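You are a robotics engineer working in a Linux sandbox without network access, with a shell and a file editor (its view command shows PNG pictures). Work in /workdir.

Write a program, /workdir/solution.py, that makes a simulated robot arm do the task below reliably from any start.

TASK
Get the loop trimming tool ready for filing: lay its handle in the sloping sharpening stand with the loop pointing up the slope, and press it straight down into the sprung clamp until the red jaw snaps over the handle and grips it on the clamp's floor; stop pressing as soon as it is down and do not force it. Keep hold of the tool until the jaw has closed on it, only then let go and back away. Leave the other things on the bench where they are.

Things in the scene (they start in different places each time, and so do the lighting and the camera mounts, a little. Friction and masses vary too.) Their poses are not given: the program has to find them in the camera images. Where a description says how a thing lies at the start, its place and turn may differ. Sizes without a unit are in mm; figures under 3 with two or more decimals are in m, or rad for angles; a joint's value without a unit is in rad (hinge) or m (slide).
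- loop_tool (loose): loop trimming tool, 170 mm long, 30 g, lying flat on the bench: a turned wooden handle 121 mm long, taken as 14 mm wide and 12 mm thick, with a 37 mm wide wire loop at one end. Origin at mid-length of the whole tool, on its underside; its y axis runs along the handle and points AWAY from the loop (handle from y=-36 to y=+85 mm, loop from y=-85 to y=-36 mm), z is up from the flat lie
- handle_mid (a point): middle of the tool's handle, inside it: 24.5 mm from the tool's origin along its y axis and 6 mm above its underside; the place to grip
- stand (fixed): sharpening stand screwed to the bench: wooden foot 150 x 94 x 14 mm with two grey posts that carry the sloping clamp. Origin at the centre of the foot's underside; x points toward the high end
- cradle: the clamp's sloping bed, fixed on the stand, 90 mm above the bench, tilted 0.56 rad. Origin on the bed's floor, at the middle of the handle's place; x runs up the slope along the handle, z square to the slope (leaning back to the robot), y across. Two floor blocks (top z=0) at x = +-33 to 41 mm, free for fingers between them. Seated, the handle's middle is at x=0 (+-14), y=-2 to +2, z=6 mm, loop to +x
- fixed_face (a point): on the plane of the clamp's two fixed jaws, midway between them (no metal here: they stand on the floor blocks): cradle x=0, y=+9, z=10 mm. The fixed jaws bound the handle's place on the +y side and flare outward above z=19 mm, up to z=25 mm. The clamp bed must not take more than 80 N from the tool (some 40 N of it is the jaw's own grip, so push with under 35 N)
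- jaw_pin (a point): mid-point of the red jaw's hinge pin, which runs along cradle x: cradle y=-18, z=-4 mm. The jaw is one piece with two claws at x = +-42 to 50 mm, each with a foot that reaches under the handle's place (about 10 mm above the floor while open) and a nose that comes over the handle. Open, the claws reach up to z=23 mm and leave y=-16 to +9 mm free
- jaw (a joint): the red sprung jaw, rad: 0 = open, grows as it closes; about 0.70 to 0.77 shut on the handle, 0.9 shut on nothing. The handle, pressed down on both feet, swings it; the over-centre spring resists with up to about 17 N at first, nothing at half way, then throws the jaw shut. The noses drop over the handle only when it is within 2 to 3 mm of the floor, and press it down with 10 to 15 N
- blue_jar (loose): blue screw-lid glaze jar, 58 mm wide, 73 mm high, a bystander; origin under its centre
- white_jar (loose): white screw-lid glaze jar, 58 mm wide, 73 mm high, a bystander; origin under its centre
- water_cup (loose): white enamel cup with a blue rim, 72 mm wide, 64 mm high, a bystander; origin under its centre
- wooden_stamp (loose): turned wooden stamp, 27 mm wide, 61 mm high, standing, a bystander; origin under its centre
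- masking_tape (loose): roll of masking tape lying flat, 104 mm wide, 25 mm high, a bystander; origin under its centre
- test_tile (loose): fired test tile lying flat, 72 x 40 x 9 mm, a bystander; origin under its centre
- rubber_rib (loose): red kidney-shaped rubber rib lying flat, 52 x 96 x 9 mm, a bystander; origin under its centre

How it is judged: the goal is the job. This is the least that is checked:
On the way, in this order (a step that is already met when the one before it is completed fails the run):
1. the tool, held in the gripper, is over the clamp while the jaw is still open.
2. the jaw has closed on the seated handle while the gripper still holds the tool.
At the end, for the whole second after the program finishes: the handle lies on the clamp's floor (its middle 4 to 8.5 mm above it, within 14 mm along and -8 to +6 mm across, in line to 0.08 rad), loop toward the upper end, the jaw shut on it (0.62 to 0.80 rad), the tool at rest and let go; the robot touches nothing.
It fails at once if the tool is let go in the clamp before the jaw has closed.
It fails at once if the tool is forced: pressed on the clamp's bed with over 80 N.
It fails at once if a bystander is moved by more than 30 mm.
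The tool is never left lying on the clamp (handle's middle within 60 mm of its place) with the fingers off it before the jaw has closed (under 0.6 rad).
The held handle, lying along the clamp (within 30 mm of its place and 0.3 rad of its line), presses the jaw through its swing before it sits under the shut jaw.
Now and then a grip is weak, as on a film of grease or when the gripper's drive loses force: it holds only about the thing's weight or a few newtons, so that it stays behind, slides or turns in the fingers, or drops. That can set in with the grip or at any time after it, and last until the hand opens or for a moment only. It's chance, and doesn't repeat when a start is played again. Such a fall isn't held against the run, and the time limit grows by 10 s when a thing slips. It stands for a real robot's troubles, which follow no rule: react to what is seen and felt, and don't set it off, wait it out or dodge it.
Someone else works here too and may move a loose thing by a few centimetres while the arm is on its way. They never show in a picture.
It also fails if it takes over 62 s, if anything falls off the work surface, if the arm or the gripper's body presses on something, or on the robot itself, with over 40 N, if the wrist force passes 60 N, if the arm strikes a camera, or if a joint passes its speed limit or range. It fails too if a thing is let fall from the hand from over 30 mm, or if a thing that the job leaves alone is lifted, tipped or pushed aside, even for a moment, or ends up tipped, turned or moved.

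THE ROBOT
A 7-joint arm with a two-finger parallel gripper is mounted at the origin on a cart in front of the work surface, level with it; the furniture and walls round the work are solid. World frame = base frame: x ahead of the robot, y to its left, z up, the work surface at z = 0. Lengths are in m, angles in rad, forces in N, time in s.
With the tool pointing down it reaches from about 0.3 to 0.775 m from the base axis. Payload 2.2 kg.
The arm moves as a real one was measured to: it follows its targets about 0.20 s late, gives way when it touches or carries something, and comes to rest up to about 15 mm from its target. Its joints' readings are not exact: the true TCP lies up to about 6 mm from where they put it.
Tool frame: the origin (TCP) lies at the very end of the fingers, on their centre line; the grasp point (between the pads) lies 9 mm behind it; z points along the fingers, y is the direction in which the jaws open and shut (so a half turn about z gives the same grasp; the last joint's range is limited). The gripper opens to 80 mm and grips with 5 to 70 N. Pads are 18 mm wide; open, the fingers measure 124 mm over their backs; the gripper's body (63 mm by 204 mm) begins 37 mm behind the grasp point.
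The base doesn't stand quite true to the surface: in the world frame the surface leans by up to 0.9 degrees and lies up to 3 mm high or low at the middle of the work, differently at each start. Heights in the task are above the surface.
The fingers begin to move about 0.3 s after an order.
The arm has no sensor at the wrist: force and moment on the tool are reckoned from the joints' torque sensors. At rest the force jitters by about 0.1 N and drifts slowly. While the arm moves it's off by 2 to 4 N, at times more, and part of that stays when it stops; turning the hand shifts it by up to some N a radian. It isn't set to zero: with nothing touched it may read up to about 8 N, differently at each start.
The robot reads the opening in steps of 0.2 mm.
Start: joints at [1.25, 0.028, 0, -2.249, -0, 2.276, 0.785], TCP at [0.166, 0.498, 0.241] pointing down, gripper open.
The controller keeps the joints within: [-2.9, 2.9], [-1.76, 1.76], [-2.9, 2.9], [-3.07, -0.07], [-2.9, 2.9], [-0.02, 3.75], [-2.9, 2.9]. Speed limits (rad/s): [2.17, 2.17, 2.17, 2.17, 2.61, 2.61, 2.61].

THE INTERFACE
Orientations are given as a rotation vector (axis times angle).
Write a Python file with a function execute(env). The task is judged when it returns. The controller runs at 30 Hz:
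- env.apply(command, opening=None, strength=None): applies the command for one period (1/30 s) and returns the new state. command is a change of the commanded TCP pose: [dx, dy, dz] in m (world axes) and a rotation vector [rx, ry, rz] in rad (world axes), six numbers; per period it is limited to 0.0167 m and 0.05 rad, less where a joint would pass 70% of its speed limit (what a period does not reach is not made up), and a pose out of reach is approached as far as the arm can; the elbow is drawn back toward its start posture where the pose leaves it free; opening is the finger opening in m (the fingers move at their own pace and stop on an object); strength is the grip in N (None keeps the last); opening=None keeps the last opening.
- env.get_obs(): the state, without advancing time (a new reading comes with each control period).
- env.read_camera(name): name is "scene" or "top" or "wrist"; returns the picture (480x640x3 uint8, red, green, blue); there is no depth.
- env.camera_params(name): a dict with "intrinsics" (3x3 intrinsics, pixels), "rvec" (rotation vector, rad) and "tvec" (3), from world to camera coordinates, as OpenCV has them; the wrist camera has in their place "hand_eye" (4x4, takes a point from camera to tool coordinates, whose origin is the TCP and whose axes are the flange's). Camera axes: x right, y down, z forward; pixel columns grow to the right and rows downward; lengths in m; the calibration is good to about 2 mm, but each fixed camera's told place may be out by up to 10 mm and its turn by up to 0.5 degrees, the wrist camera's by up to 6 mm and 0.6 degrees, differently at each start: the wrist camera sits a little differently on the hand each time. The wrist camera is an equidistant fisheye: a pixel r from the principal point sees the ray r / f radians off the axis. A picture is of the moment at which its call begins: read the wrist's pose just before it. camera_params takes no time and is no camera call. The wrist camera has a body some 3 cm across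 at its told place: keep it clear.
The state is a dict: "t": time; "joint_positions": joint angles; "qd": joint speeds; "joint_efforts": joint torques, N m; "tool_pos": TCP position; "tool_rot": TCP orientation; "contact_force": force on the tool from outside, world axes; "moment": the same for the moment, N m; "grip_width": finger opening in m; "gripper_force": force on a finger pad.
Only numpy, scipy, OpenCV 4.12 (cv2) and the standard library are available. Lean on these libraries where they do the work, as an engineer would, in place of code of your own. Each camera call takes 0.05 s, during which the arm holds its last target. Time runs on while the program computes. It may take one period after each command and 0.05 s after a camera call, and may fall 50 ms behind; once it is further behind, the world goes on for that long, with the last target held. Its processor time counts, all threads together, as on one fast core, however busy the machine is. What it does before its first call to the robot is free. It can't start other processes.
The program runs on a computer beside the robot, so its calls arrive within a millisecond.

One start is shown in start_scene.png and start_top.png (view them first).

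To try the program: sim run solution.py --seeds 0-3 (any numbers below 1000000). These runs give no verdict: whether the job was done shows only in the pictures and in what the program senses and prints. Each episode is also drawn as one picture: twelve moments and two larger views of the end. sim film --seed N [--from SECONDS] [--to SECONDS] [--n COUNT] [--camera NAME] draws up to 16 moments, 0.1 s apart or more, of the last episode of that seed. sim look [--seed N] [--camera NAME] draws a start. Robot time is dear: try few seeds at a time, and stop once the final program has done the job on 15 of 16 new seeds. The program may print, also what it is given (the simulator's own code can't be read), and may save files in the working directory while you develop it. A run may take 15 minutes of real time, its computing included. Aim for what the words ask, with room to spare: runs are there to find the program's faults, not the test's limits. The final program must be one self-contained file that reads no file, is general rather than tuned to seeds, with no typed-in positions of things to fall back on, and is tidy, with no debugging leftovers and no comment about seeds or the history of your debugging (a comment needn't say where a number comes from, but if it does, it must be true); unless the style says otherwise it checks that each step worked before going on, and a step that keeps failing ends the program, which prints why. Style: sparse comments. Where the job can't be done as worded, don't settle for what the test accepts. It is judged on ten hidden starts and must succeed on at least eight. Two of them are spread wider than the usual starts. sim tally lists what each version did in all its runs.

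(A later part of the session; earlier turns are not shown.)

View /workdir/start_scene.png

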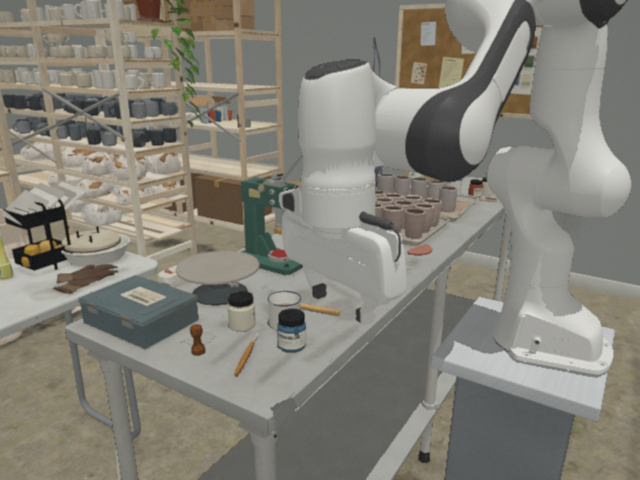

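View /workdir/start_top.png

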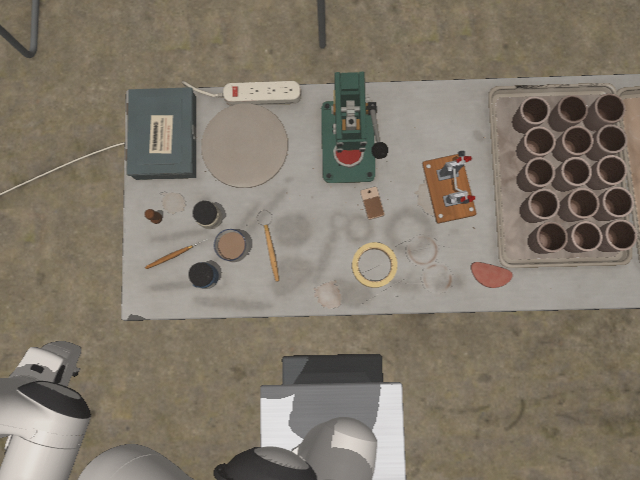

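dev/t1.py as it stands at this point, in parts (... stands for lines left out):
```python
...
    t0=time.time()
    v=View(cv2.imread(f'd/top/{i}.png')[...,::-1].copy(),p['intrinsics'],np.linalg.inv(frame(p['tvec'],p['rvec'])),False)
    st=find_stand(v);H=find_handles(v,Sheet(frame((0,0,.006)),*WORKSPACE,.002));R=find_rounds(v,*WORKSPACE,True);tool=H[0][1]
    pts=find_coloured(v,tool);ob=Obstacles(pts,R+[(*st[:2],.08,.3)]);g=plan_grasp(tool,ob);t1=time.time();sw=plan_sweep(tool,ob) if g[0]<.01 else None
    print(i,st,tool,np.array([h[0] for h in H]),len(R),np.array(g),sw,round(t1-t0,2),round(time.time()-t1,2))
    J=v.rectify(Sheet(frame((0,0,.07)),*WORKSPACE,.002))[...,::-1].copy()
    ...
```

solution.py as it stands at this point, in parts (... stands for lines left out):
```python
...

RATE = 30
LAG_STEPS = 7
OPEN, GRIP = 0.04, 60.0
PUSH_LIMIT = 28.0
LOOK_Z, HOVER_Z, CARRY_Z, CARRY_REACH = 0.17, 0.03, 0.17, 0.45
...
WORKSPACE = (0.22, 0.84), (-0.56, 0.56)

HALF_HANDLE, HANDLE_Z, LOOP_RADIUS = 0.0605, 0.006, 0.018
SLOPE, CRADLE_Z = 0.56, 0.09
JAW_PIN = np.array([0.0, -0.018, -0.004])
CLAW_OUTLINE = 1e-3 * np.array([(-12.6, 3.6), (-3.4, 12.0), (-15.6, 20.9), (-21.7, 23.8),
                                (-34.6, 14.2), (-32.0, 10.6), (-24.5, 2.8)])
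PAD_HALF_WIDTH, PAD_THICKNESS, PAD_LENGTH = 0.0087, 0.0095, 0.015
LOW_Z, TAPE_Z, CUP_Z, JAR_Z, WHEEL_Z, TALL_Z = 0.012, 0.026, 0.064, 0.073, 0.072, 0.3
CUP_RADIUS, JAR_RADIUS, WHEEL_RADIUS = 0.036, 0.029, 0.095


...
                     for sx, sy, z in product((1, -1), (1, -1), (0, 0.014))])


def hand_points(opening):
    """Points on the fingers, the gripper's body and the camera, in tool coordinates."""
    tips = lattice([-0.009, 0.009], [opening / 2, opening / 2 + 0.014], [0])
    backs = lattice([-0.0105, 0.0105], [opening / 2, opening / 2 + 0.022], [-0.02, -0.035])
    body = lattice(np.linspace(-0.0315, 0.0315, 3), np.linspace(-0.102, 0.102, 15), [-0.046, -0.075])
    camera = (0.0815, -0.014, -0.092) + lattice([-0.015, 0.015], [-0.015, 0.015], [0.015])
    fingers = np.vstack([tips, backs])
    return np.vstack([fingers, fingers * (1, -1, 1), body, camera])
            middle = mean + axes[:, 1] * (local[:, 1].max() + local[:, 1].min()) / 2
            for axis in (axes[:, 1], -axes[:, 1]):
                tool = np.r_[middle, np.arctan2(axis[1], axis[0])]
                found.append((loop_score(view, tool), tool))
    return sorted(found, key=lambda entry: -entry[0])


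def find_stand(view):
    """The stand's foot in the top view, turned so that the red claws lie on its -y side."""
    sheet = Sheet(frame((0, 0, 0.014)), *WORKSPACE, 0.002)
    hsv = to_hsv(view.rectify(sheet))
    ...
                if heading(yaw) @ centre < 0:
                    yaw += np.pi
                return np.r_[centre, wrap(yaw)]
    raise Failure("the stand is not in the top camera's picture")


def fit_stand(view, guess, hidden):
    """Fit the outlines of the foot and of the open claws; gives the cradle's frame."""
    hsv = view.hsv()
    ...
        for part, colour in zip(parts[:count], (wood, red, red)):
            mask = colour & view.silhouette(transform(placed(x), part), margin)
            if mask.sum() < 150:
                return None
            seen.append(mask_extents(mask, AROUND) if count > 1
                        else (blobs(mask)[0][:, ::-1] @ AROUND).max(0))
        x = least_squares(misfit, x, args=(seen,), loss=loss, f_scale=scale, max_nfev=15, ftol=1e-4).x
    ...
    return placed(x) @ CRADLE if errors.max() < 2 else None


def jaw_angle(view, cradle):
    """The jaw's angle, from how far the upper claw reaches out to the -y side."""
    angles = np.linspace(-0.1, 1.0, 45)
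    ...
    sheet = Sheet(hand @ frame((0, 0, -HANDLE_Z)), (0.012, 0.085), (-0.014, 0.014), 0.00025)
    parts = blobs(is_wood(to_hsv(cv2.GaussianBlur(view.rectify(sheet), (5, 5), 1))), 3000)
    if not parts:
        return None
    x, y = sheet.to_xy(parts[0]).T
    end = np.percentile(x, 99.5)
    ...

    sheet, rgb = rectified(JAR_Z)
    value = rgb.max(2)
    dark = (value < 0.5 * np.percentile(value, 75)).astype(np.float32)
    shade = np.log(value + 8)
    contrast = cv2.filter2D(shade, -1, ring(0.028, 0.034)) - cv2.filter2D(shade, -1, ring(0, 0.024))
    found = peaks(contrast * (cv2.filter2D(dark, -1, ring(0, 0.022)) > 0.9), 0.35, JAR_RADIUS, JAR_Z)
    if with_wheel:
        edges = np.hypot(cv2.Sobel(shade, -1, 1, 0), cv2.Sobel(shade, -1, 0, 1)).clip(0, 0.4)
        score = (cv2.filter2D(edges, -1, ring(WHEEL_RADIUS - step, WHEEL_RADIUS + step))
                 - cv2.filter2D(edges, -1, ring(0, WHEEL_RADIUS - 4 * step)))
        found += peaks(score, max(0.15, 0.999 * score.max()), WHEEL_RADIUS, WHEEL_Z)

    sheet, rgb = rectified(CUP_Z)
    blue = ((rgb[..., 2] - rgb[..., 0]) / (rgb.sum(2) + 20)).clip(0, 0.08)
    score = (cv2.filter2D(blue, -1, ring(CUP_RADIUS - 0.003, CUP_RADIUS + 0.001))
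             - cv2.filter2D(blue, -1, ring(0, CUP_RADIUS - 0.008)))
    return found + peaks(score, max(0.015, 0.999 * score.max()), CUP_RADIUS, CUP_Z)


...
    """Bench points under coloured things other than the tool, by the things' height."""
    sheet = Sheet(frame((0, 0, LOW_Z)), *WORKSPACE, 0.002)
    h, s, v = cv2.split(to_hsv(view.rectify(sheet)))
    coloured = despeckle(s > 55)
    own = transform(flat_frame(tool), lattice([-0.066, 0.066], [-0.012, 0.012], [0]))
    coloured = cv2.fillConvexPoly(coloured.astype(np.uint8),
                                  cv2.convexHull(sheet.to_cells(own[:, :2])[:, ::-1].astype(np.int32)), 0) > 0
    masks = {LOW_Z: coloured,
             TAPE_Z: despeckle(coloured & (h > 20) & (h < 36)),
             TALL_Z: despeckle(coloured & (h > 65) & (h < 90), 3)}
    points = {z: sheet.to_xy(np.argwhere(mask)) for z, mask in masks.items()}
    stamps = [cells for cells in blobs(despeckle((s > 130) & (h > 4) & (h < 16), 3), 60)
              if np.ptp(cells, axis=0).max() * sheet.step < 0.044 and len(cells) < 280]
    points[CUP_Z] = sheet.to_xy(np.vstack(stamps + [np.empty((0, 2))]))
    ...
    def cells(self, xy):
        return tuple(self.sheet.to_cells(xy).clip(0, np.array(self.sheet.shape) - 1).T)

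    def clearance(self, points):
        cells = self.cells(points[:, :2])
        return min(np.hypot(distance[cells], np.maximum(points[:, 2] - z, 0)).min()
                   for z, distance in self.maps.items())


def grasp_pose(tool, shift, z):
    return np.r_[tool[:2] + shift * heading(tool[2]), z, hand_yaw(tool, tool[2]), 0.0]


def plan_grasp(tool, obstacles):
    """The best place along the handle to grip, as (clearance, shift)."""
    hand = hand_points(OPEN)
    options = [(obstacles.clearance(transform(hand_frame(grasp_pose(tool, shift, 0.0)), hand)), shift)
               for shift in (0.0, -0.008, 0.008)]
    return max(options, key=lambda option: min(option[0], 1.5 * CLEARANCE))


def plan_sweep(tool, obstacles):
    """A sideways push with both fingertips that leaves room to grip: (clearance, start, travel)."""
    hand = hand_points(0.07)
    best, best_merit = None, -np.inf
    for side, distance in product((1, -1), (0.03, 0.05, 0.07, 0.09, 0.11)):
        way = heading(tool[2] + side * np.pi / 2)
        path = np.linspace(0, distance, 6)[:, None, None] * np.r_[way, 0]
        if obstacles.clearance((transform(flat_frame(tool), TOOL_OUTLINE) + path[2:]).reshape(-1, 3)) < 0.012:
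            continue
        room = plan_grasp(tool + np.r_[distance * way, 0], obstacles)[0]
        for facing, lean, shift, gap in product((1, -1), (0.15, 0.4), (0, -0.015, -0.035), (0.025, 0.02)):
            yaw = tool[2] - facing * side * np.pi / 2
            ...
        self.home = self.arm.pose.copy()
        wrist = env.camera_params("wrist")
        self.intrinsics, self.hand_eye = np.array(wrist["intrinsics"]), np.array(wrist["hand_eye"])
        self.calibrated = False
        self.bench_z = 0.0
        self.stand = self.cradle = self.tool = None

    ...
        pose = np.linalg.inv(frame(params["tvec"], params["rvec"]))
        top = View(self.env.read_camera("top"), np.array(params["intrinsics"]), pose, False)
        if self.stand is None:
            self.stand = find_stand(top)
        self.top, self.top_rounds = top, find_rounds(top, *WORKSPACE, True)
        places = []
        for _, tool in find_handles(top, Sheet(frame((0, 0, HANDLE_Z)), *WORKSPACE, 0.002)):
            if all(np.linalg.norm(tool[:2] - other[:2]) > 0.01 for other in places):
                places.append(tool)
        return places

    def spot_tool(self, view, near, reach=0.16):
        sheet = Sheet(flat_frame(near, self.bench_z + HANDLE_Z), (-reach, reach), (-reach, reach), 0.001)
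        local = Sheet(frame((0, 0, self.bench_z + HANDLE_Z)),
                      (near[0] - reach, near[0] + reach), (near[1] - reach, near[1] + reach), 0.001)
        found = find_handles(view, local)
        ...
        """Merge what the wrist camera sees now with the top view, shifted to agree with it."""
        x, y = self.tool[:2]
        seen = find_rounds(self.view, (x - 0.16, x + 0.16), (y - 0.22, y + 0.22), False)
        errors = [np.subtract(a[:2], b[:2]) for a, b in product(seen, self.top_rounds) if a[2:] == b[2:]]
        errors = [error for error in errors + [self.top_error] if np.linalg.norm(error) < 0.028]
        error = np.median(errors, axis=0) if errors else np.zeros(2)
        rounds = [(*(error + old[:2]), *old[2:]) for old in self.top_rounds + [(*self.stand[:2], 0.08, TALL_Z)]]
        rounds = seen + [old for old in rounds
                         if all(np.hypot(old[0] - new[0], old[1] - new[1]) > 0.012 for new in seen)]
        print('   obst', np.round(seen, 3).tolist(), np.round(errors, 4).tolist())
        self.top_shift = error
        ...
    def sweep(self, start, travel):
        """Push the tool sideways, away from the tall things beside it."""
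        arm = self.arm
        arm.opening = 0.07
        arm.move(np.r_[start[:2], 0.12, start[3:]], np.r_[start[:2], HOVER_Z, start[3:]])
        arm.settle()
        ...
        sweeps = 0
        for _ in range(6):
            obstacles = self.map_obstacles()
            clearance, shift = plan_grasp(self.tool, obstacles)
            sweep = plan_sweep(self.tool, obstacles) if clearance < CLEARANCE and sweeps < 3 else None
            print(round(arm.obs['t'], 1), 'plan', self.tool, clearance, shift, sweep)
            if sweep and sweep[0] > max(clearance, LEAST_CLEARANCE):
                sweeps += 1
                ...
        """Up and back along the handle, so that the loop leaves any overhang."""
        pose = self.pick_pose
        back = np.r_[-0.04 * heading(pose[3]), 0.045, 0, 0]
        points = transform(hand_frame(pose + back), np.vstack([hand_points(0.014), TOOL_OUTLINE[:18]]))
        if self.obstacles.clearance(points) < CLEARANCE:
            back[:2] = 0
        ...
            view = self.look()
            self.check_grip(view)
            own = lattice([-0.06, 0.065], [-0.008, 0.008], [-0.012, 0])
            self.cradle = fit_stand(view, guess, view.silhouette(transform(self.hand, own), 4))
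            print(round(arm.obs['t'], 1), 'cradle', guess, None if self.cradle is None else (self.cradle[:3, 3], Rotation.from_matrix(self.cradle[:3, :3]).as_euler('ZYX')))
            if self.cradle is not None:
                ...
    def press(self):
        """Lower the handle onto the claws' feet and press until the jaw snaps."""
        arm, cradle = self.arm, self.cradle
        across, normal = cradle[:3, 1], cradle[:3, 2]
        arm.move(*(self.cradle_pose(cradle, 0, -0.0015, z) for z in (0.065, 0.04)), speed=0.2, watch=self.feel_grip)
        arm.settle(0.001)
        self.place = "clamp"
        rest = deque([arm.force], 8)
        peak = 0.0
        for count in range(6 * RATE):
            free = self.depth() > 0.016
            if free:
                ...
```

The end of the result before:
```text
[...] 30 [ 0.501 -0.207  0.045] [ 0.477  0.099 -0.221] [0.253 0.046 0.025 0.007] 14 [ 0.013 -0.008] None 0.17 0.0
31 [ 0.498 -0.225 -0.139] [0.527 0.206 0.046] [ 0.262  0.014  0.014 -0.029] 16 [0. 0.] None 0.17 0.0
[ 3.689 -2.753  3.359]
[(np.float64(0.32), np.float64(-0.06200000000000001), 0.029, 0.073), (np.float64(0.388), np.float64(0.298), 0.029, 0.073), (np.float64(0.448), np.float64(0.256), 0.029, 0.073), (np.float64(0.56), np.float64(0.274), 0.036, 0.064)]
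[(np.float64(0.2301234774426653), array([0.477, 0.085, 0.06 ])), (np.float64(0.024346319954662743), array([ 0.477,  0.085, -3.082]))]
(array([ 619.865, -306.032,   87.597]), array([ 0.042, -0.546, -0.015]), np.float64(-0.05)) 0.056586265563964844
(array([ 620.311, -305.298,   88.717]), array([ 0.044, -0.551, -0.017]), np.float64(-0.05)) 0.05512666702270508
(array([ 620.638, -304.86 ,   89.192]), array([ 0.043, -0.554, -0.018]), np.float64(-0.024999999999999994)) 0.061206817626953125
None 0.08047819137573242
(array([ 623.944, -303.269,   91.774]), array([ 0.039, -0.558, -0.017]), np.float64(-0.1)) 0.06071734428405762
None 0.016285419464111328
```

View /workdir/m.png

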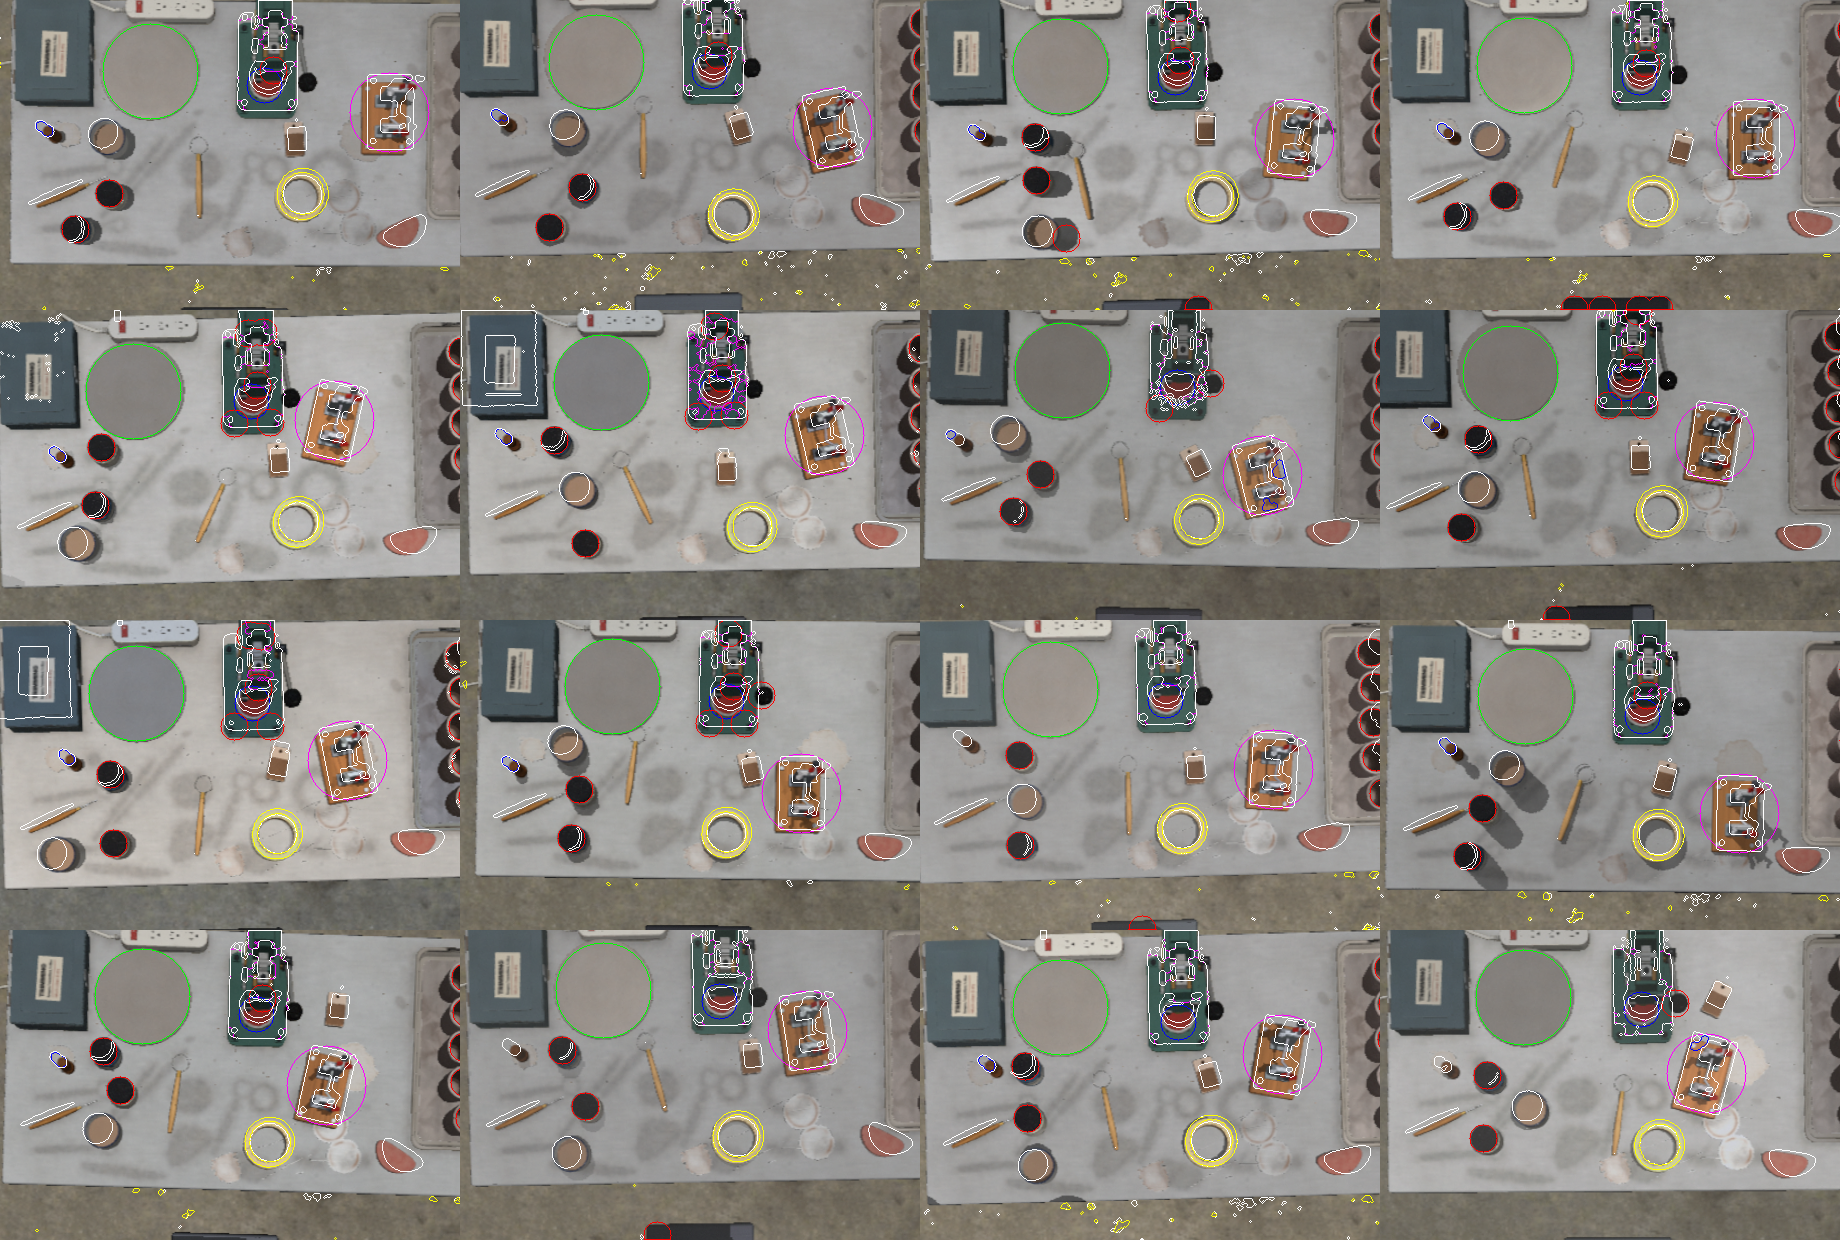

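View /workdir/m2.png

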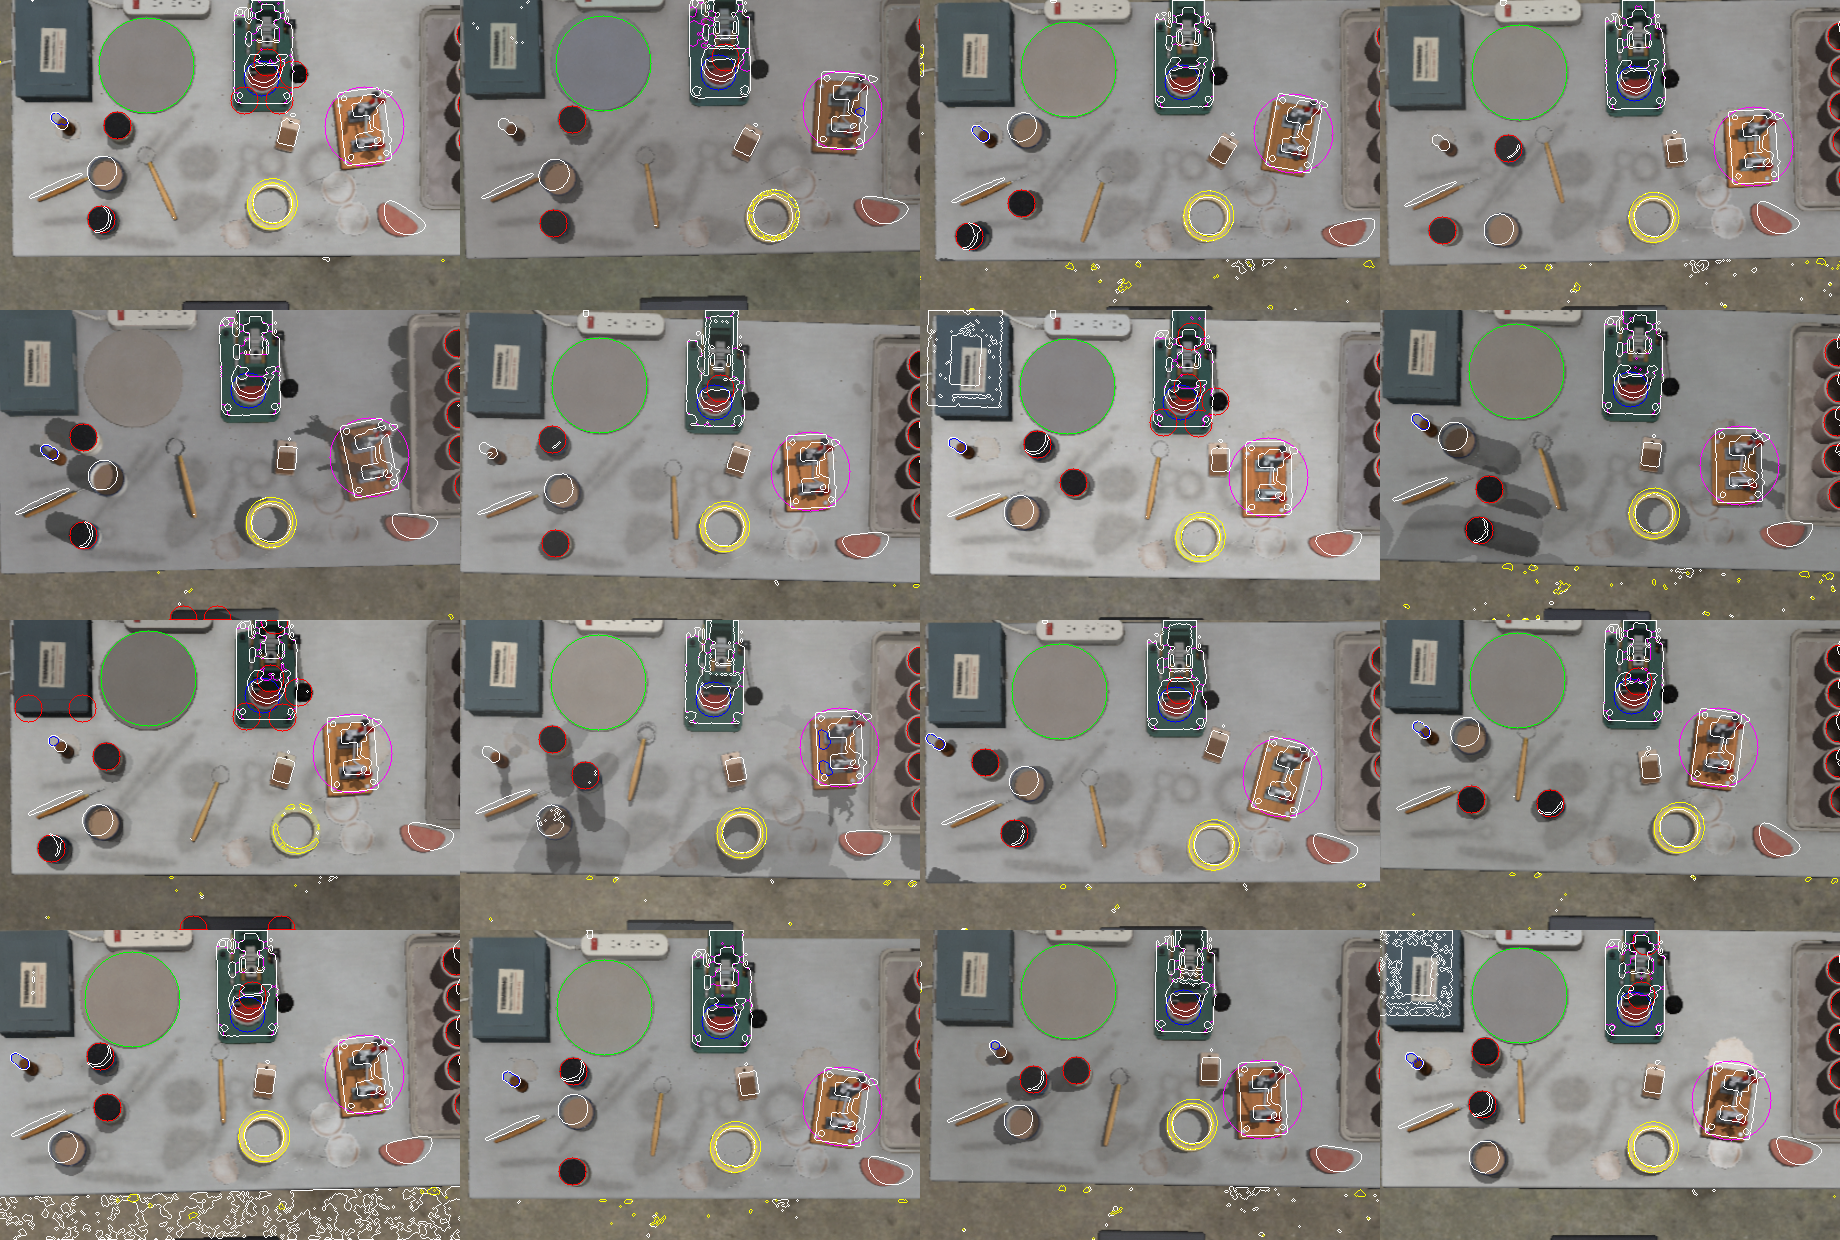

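```bash
cd /workdir; cat > dev/ed1.py <<'E'
s=open('solution.py').read()
def rep(a,b):
    global s
    assert s.count(a)==1,(s.count(a),a); s=s.replace(a,b)
def block(a,b,new):
    global s
    i=s.index(a);j=s.index(b,i);s=s[:i]+new+s[j:]
rep("rgb[..., 2] - rgb[..., 0])","rgb[..., 2] - rgb[..., :2].max(2))")
rep("max(0.015, 0.999 * score.max())","max(0.008, 0.999 * score.max())")
rep("        edges = np.hypot(cv2.Sobel(shade, -1, 1, 0), cv2.Sobel(shade, -1, 0, 1)).clip(0, 0.4)\n",
"""        tint = cv2.GaussianBlur(3 * np.log((rgb[..., 0] + 8) / (rgb[..., 2] + 8)), (3, 3), 0)
        edges = sum(np.hypot(cv2.Sobel(layer, -1, 1, 0), cv2.Sobel(layer, -1, 0, 1))
                    for layer in (shade, tint)).clip(0, 0.7)
""")
rep("value < 0.5 *","value < 0.47 *")
rep("despeckle(coloured & (h > 65) & (h < 90), 3)","despeckle((s > 35) & (h > 60) & (h < 92), 3)")
rep("despeckle(coloured & (h > 20)","despeckle((s > 45) & (h > 20)")
rep("(s > 130) & (h > 4)","(s > 95) & (h > 4)")
rep("coloured = despeckle(s > 55)","coloured = despeckle(s > 50)")
rep("lattice([-0.066, 0.066], [-0.012, 0.012], [0])","lattice([-0.072, 0.072], [-0.013, 0.013], [0])")
rep('''def hand_points(opening):
    """Points on the fingers, the gripper's body and the camera, in tool coordinates."""''','''def hand_points(opening, camera_place):
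    """Points on the fingers, the gripper's body and the camera, in tool coordinates."""''')
rep("(0.0815, -0.014, -0.092) + lattice","camera_place + lattice")
block("    def clearance(self","def grasp_pose",'''    def clearance(self, points, under_wheel=False):
        cells = self.cells(points[:, :2])
        gaps = []
        for z, distance in self.maps.items():
            aside = distance[cells] + (WHEEL_OVERHANG if under_wheel and z == WHEEL_Z else 0)
            gaps.append(np.hypot(aside, np.maximum(points[:, 2] - z, 0)).min())
        return min(gaps)


''')
rep("WHEEL_RADIUS = 0.036, 0.029, 0.095","WHEEL_RADIUS, WHEEL_OVERHANG = 0.036, 0.029, 0.095, 0.02")
rep("def plan_grasp(tool, obstacles):","def plan_grasp(tool, obstacles, camera_place):")
rep("hand_points(OPEN)","hand_points(OPEN, camera_place)")
rep("def plan_sweep(tool, obstacles):","def plan_sweep(tool, obstacles, camera_place):")
rep("hand_points(0.07)","hand_points(SWEEP_OPEN, camera_place)")
rep("arm.opening = 0.07","arm.opening = SWEEP_OPEN")
rep("OPEN, GRIP = 0.04, 60.0","OPEN, SWEEP_OPEN, GRIP = 0.04, 0.07, 60.0")
rep("""        if obstacles.clearance((transform(flat_frame(tool), TOOL_OUTLINE) + path[2:]).reshape(-1, 3)) < 0.012:""",
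"""        swept = np.vstack(transform(flat_frame(tool), TOOL_OUTLINE) + path[2:])
        if obstacles.clearance(swept, under_wheel=True) < 0.012:""")
rep("0], obstacles)[0]","0], obstacles, camera_place)[0]")
rep("plan_grasp(self.tool, obstacles)","plan_grasp(self.tool, obstacles, self.camera_place)")
rep("            sweep = plan_sweep(self.tool, obstacles) if clearance < CLEARANCE and sweeps < 3 else None\n",
"            sweep = clearance < CLEARANCE and sweeps < 3 and plan_sweep(self.tool, obstacles, self.camera_place)\n")
rep("np.vstack([hand_points(0.014), TOOL_OUTLINE[:18]])","np.vstack([hand_points(0.014, self.camera_place), TOOL_OUTLINE[:18]])")
rep("        self.calibrated = False\n","        self.camera_place = self.hand_eye[:3, 3].copy()\n        self.calibrated = False\n")
rep('''    """The stand's foot in the top view, turned so that the red claws lie on its -y side."""''','''    """The stand's foot as (x, y, yaw), its high end away from the robot."""''')
rep('''    raise Failure("the stand is not in the top camera's picture")\n''','''    return None\n''')
rep("            self.stand = find_stand(top)\n","""            self.stand = find_stand(top)
        if self.stand is None:
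            raise Failure("the stand is not in the top camera's picture")
""")
block("def fit_stand","def jaw_angle",'''def fit_stand(view):
    """Fit the outlines of the foot and of the open claws; gives the cradle's frame."""
    guess = find_stand(view)
    if guess is None:
        return None
    hsv = view.hsv()
    wood, red = despeckle(is_wood(hsv), 2), is_red(hsv)
    parts = [FOOT] + [transform(CRADLE, claw_points(end)) for end in (1, -1)]

    def placed(x):
        return flat_frame(guess) @ frame(x[:3] * 1e-3, x[3:] * 1e-3)

    def misfit(x, seen):
        outline = [view.extents(transform(placed(x), part), AROUND) - extents
                   for part, extents in zip(parts, seen)]
        return np.concatenate(outline + [x / (20, 20, 10, 25, 25, 100)])

    x = np.zeros(6)
    for margin, scale in ((30, 6), (8, 2), (4, 0.7)):
        masks = [colour & view.silhouette(transform(placed(x), part), margin)
                 for part, colour in zip(parts, (wood, red, red))]
        if min(mask.sum() for mask in masks) < 150:
            return None
        seen = [mask_extents(mask, AROUND) for mask in masks]
        x = least_squares(misfit, x, args=(seen,), loss="cauchy", f_scale=scale, max_nfev=20, ftol=1e-4).x
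    errors = np.median(np.abs(misfit(x, seen)[:-6]).reshape(3, -1), axis=1)
    print('   fit', errors, x)
    return placed(x) @ CRADLE if errors.max() < 2 else None


def refine_cradle(view, cradle):
    """Shift the cradle in its own plane to match the open upper claw's outer side."""
    claw, along = claw_points(1), directions(np.linspace(-1.2, 1.2, 9))
    red = is_red(view.hsv()) & view.silhouette(transform(cradle, claw), 25)
    if red.sum() < 150:
        return cradle
    seen = mask_extents(red, along)
    fit = least_squares(lambda x: view.extents(transform(cradle, claw + np.r_[x * 1e-3, 0]), along) - seen,
                        np.zeros(2), loss="soft_l1")
    print('   refine', fit.x, fit.fun.round(1))
    return cradle @ frame(np.r_[fit.x * 1e-3, 0]) if np.abs(fit.fun).max() < 5 else cradle


''')
rep("""            self.cradle = fit_stand(view, guess, view.silhouette(transform(self.hand, own), 4))""","""            view.rgb[view.silhouette(transform(self.hand, own), 4)] = 128
            self.cradle = fit_stand(view)""")
rep("""        across, normal = cradle[:3, 1], cradle[:3, 2]
        arm.move(*(self.cradle_pose(cradle, 0, -0.0015, z) for z in (0.065, 0.04)), speed=0.2, watch=self.feel_grip)
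        arm.settle(0.001)
""","""        across, normal = cradle[:3, 1], cradle[:3, 2]
        arm.move(*(self.cradle_pose(cradle, 0, SEAT_Y, z) for z in (0.07, 0.042)), speed=0.2, watch=self.feel_grip)
        arm.settle(0.002, 0.8)
        self.cradle = cradle = refine_cradle(self.look(), cradle)
        arm.move(self.cradle_pose(cradle, 0, SEAT_Y, 0.036))
        arm.settle(0.001)
""")
rep("SLOPE, CRADLE_Z = 0.56, 0.09","SLOPE, CRADLE_Z, SEAT_Y = 0.56, 0.09, -0.0015")
rep("""        sheet = Sheet(flat_frame(near, self.bench_z + HANDLE_Z), (-reach, reach), (-reach, reach), 0.001)
""","")
rep("""        errors = [np.subtract""","""        seen = [new for new in seen if any(new[2:] == old[2:] and np.hypot(new[0] - old[0], new[1] - old[1]) < 0.07
                                           for old in self.top_rounds)]
        errors = [np.subtract""")
rep("> 0.012 for new in seen","> 0.02 for new in seen")
rep("                found.append((loop_score(view, tool), tool))\n","                found.append((loop_score(view, tool), tool))\n            if view.fisheye: print('   len', length, width)\n")
open('solution.py','w').write(s)
E
python3 dev/ed1.py; sed -i 's/plan_grasp(tool,ob)/plan_grasp(tool,ob,CP)/;s/plan_sweep(tool,ob)/plan_sweep(tool,ob,CP)/;s/;out=\[\]/;out=[];CP=d["p"]["wrist"]["hand_eye"][:3,3]/;s/fit_stand(v,.*bool))/fit_stand(v)/' dev/t1.py; python3 dev/t1.py | cut -c1-260
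```

View /workdir/m2.png

```text
0 [ 0.614 -0.301  0.   ] [0.476 0.085 0.012] [ 0.241  0.019  0.012 -0.004] 11 [0.042 0.   ] None 0.19 0.0
1 [ 0.583 -0.266  0.219] [0.559 0.118 0.001] [ 0.19   0.022  0.014 -0.031] 14 [0.005 0.   ] (np.float64(0.009993799962103367), array([0.524, 0.138, 0.006, 1.572, 0.4  ]), array([ 0.   , -0.054])) 0.17 0.03
2 [ 0.562 -0.269 -0.096] [0.47  0.16  0.221] [0.2   0.028 0.023 0.01 ] 17 [0. 0.] (np.float64(0.019181400537490845), array([0.431, 0.177, 0.006, 1.792, 0.4  ]), array([ 0.022, -0.097])) 0.16 0.03
3 [ 0.562 -0.273  0.   ] [ 0.535  0.117 -0.296] [ 0.205  0.013  0.009 -0.027] 18 [0.01 0.  ] (np.float64(0.018393799662590027), array([0.509, 0.151, 0.006, 1.274, 0.4  ]), array([-0.011, -0.037])) 0.17 0.03
4 [ 0.618 -0.19  -0.223] [ 0.439  0.061 -0.426] [ 0.224  0.019  0.007 -0.007] 19 [0.029 0.   ] None 0.17 0.0
5 [ 0.589 -0.249  0.228] [0.477 0.129 0.44 ] [0.208 0.042 0.013 0.004] 18 [0.016 0.008] None 0.17 0.0
6 [ 0.508 -0.207  0.257] [0.489 0.074 0.103] [ 0.215  0.031  0.002 -0.01 ] 14 [0.027 0.   ] None 0.17 0.0
7 [ 0.576 -0.19  -0.147] [0.495 0.19  0.165] [ 0.208  0.012  0.006 -0.016] 17 [0. 0.] (np.float64(0.018000001087784767), array([0.492, 0.21 , 0.006, 1.736, 0.4  ]), array([ 0.012, -0.073])) 0.16 0.03
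8 [ 0.557 -0.217  0.211] [ 0.438  0.082 -0.09 ] [ 0.216  0.018  0.016 -0.017] 19 [0.022 0.   ] None 0.16 0.0
9 [ 0.492 -0.205  0.   ] [ 0.545  0.142 -0.142] [0.186 0.017 0.015 0.015] 15 [0. 0.] (np.float64(0.0), array([0.549, 0.167, 0.004, 1.428, 0.15 ]), array([-0.014, -0.098])) 0.16 0.03
10 [ 0.539 -0.229 -0.067] [0.481 0.064 0.027] [0.177 0.024 0.019 0.009] 14 [0.02 0.  ] None 0.17 0.0
11 [ 0.451 -0.24   0.   ] [ 0.466  0.103 -0.343] [0.154 0.032 0.025 0.016] 15 [ 0.004 -0.008] (np.float64(0.031586110454430494), array([0.474, 0.126, 0.004, 1.228, 0.15 ]), array([-0.013, -0.037])) 0.17 0.03
12 [ 0.528 -0.174 -0.219] [ 0.505  0.136 -0.153] [ 0.213  0.01   0.005 -0.012] 15 [0. 0.] (np.float64(0.018781399354338646), array([0.494, 0.163, 0.006, 1.418, 0.4  ]), array([-0.009, -0.058])) 0.17 0.03
13 [ 0.638 -0.216  0.155] [0.55  0.089 0.278] [ 0.177  0.01   0.006 -0.018] 13 [ 0.007 -0.008] (np.float64(0.023575199767947197), array([0.509, 0.104, 0.004, 1.849, 0.15 ]), array([ 0.016, -0.057])) 0.17 0.04
14 [ 0.589 -0.245 -0.165] [0.469 0.103 0.21 ] [ 0.209  0.017  0.004 -0.001] 14 [0.029 0.   ] None 0.17 0.0
15 [ 0.552 -0.173 -0.266] [ 0.46   0.002 -0.136] [ 0.205  0.023  0.005 -0.024] 13 [0.01  0.008] (np.float64(0.0171814002096653), array([ 0.423, -0.013,  0.004,  1.435, -0.15 ]), array([0.005, 0.034])) 0.17 0.03
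16 [ 0.586 -0.25   0.121] [0.465 0.161 0.433] [0.198 0.058 0.019 0.008] 15 [0.004 0.   ] (np.float64(0.014387600123882294), array([0.454, 0.184, 0.006, 2.004, 0.4  ]), array([ 0.033, -0.072])) 0.17 0.03
17 [ 0.618 -0.286 -0.055] [0.454 0.099 0.169] [0.186 0.026 0.02  0.012] 14 [0.045 0.   ] None 0.16 0.0
18 [ 0.572 -0.269 -0.171] [ 0.42   0.14  -0.329] [ 0.192  0.02   0.016 -0.027] 14 [0.004 0.   ] (np.float64(0.019076280164659867), array([0.428, 0.164, 0.004, 1.241, 0.15 ]), array([-0.013, -0.037])) 0.17 0.02
19 [ 0.546 -0.268  0.064] [0.503 0.136 0.272] [ 0.228  0.015  0.004 -0.018] 14 [ 0.01  -0.008] None 0.17 0.0
20 [ 0.543 -0.26   0.211] [0.494 0.109 0.243] [0.151 0.06  0.026 0.014] 16 [ 0.018 -0.008] None 0.16 0.0
21 [ 0.516 -0.223  0.069] [0.451 0.051 0.043] [0.238 0.017 0.007 0.007] 14 [0.018 0.   ] None 0.17 0.0
22 [ 0.503 -0.219  0.   ] [ 0.492  0.013 -0.181] [ 0.216  0.002 -0.    -0.022] 19 [ 0.01  -0.008] None 0.17 0.0
23 [ 0.527 -0.239  0.   ] [0.511 0.146 0.304] [ 0.064  0.043  0.01  -0.04 ] 14 [0. 0.] (np.float64(0.015981400385499), array([0.504, 0.17 , 0.004, 1.875, 0.15 ]), array([ 0.024, -0.075])) 0.17 0.05
24 [ 0.571 -0.226  0.073] [ 0.463  0.072 -0.398] [ 0.211  0.009  0.006 -0.014] 20 [0.044 0.   ] None 0.17 0.0
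25 [ 0.583 -0.28   0.05 ] [ 0.551  0.131 -0.233] [ 0.17   0.016 -0.012 -0.047] 14 [0. 0.] (np.float64(0.008787600323557854), array([0.522, 0.159, 0.006, 1.338, 0.4  ]), array([-0.012, -0.053])) 0.18 0.01
26 [ 0.524 -0.246 -0.245] [0.453 0.128 0.217] [0.221 0.07  0.015 0.013] 14 [0.023 0.   ] None 0.19 0.0
27 [ 0.583 -0.197 -0.124] [ 0.553  0.204 -0.133] [0.061 0.013 0.01  0.006] 15 [0. 0.] (np.float64(0.0020000000949949026), array([0.521, 0.233, 0.004, 1.437, 0.15 ]), array([-0.005, -0.039])) 0.21 0.01
28 [ 0.55  -0.251  0.115] [0.527 0.036 0.048] [ 0.212  0.026  0.012 -0.019] 15 [ 0.014 -0.008] None 0.19 0.0
29 [ 0.485 -0.286 -0.142] [ 0.457  0.089 -0.141] [0.239 0.029 0.024 0.011] 14 [0.021 0.   ] None 0.17 0.0
30 [ 0.501 -0.207  0.045] [ 0.477  0.099 -0.221] [0.253 0.046 0.025 0.007] 14 [ 0.013 -0.008] None 0.17 0.0
31 [ 0.498 -0.225 -0.139] [0.527 0.206 0.046] [ 0.262  0.014  0.014 -0.029] 15 [0. 0.] (np.float64(0.0), array([0.526, 0.231, 0.004, 1.617, 0.15 ]), array([ 0.005, -0.119])) 0.17 0.03
[ 3.689 -2.753  3.359]
[(np.float64(0.32), np.float64(-0.06200000000000001), 0.029, 0.073), (np.float64(0.388), np.float64(0.298), 0.029, 0.073), (np.float64(0.448), np.float64(0.256), 0.029, 0.073), (np.float64(0.56), np.float64(0.274), 0.036, 0.064)]
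   len 0.13711316769403997 0.014094782444138462
[(np.float64(0.2301234774426653), array([0.477, 0.085, 0.06 ])), (np.float64(0.024346319954662743), array([ 0.477,  0.085, -3.082]))]
   fit [0.211 0.425 0.223] [  0.068  -0.102  -2.428 -12.742  14.632  -2.639]
(array([ 619.879, -306.039,   87.532]), array([ 0.042, -0.545, -0.015]), np.float64(-0.05)) 0.05376029014587402
   fit [0.237 0.239 0.191] [  0.733  -0.764  -1.25  -15.972   8.575   2.719]
(array([ 620.333, -305.31 ,   88.721]), array([ 0.044, -0.551, -0.019]), np.float64(-0.05)) 0.0661311149597168
   fit [0.205 0.39  0.305] [  0.083  -0.579  -0.859 -14.892   7.256  -1.101]
(array([ 620.644, -304.874,   89.117]), array([ 0.043, -0.553, -0.018]), np.float64(-0.024999999999999994)) 0.05739259719848633
   fit [0.183 0.372 0.273] [  0.152  -0.764  -0.254 -16.003   4.686  -3.722]
(array([ 620.837, -303.443,   89.726]), array([ 0.042, -0.555, -0.019]), np.float64(-0.024999999999999994)) 0.06100940704345703
   fit [0.357 0.425 0.371] [ -0.039  -0.443   1.715 -14.847   1.81  -14.064]
(array([ 623.966, -303.305,   91.702]), array([ 0.039, -0.558, -0.018]), np.float64(-0.1)) 0.05956220626831055
   fit [0.21  0.467 0.293] [  0.096   2.334  -1.683 -17.379   3.684  36.989]
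(array([ 618.997, -304.037,   88.296]), array([ 0.048, -0.556, -0.02 ]), np.float64(-0.024999999999999994)) 0.05778312683105469
```

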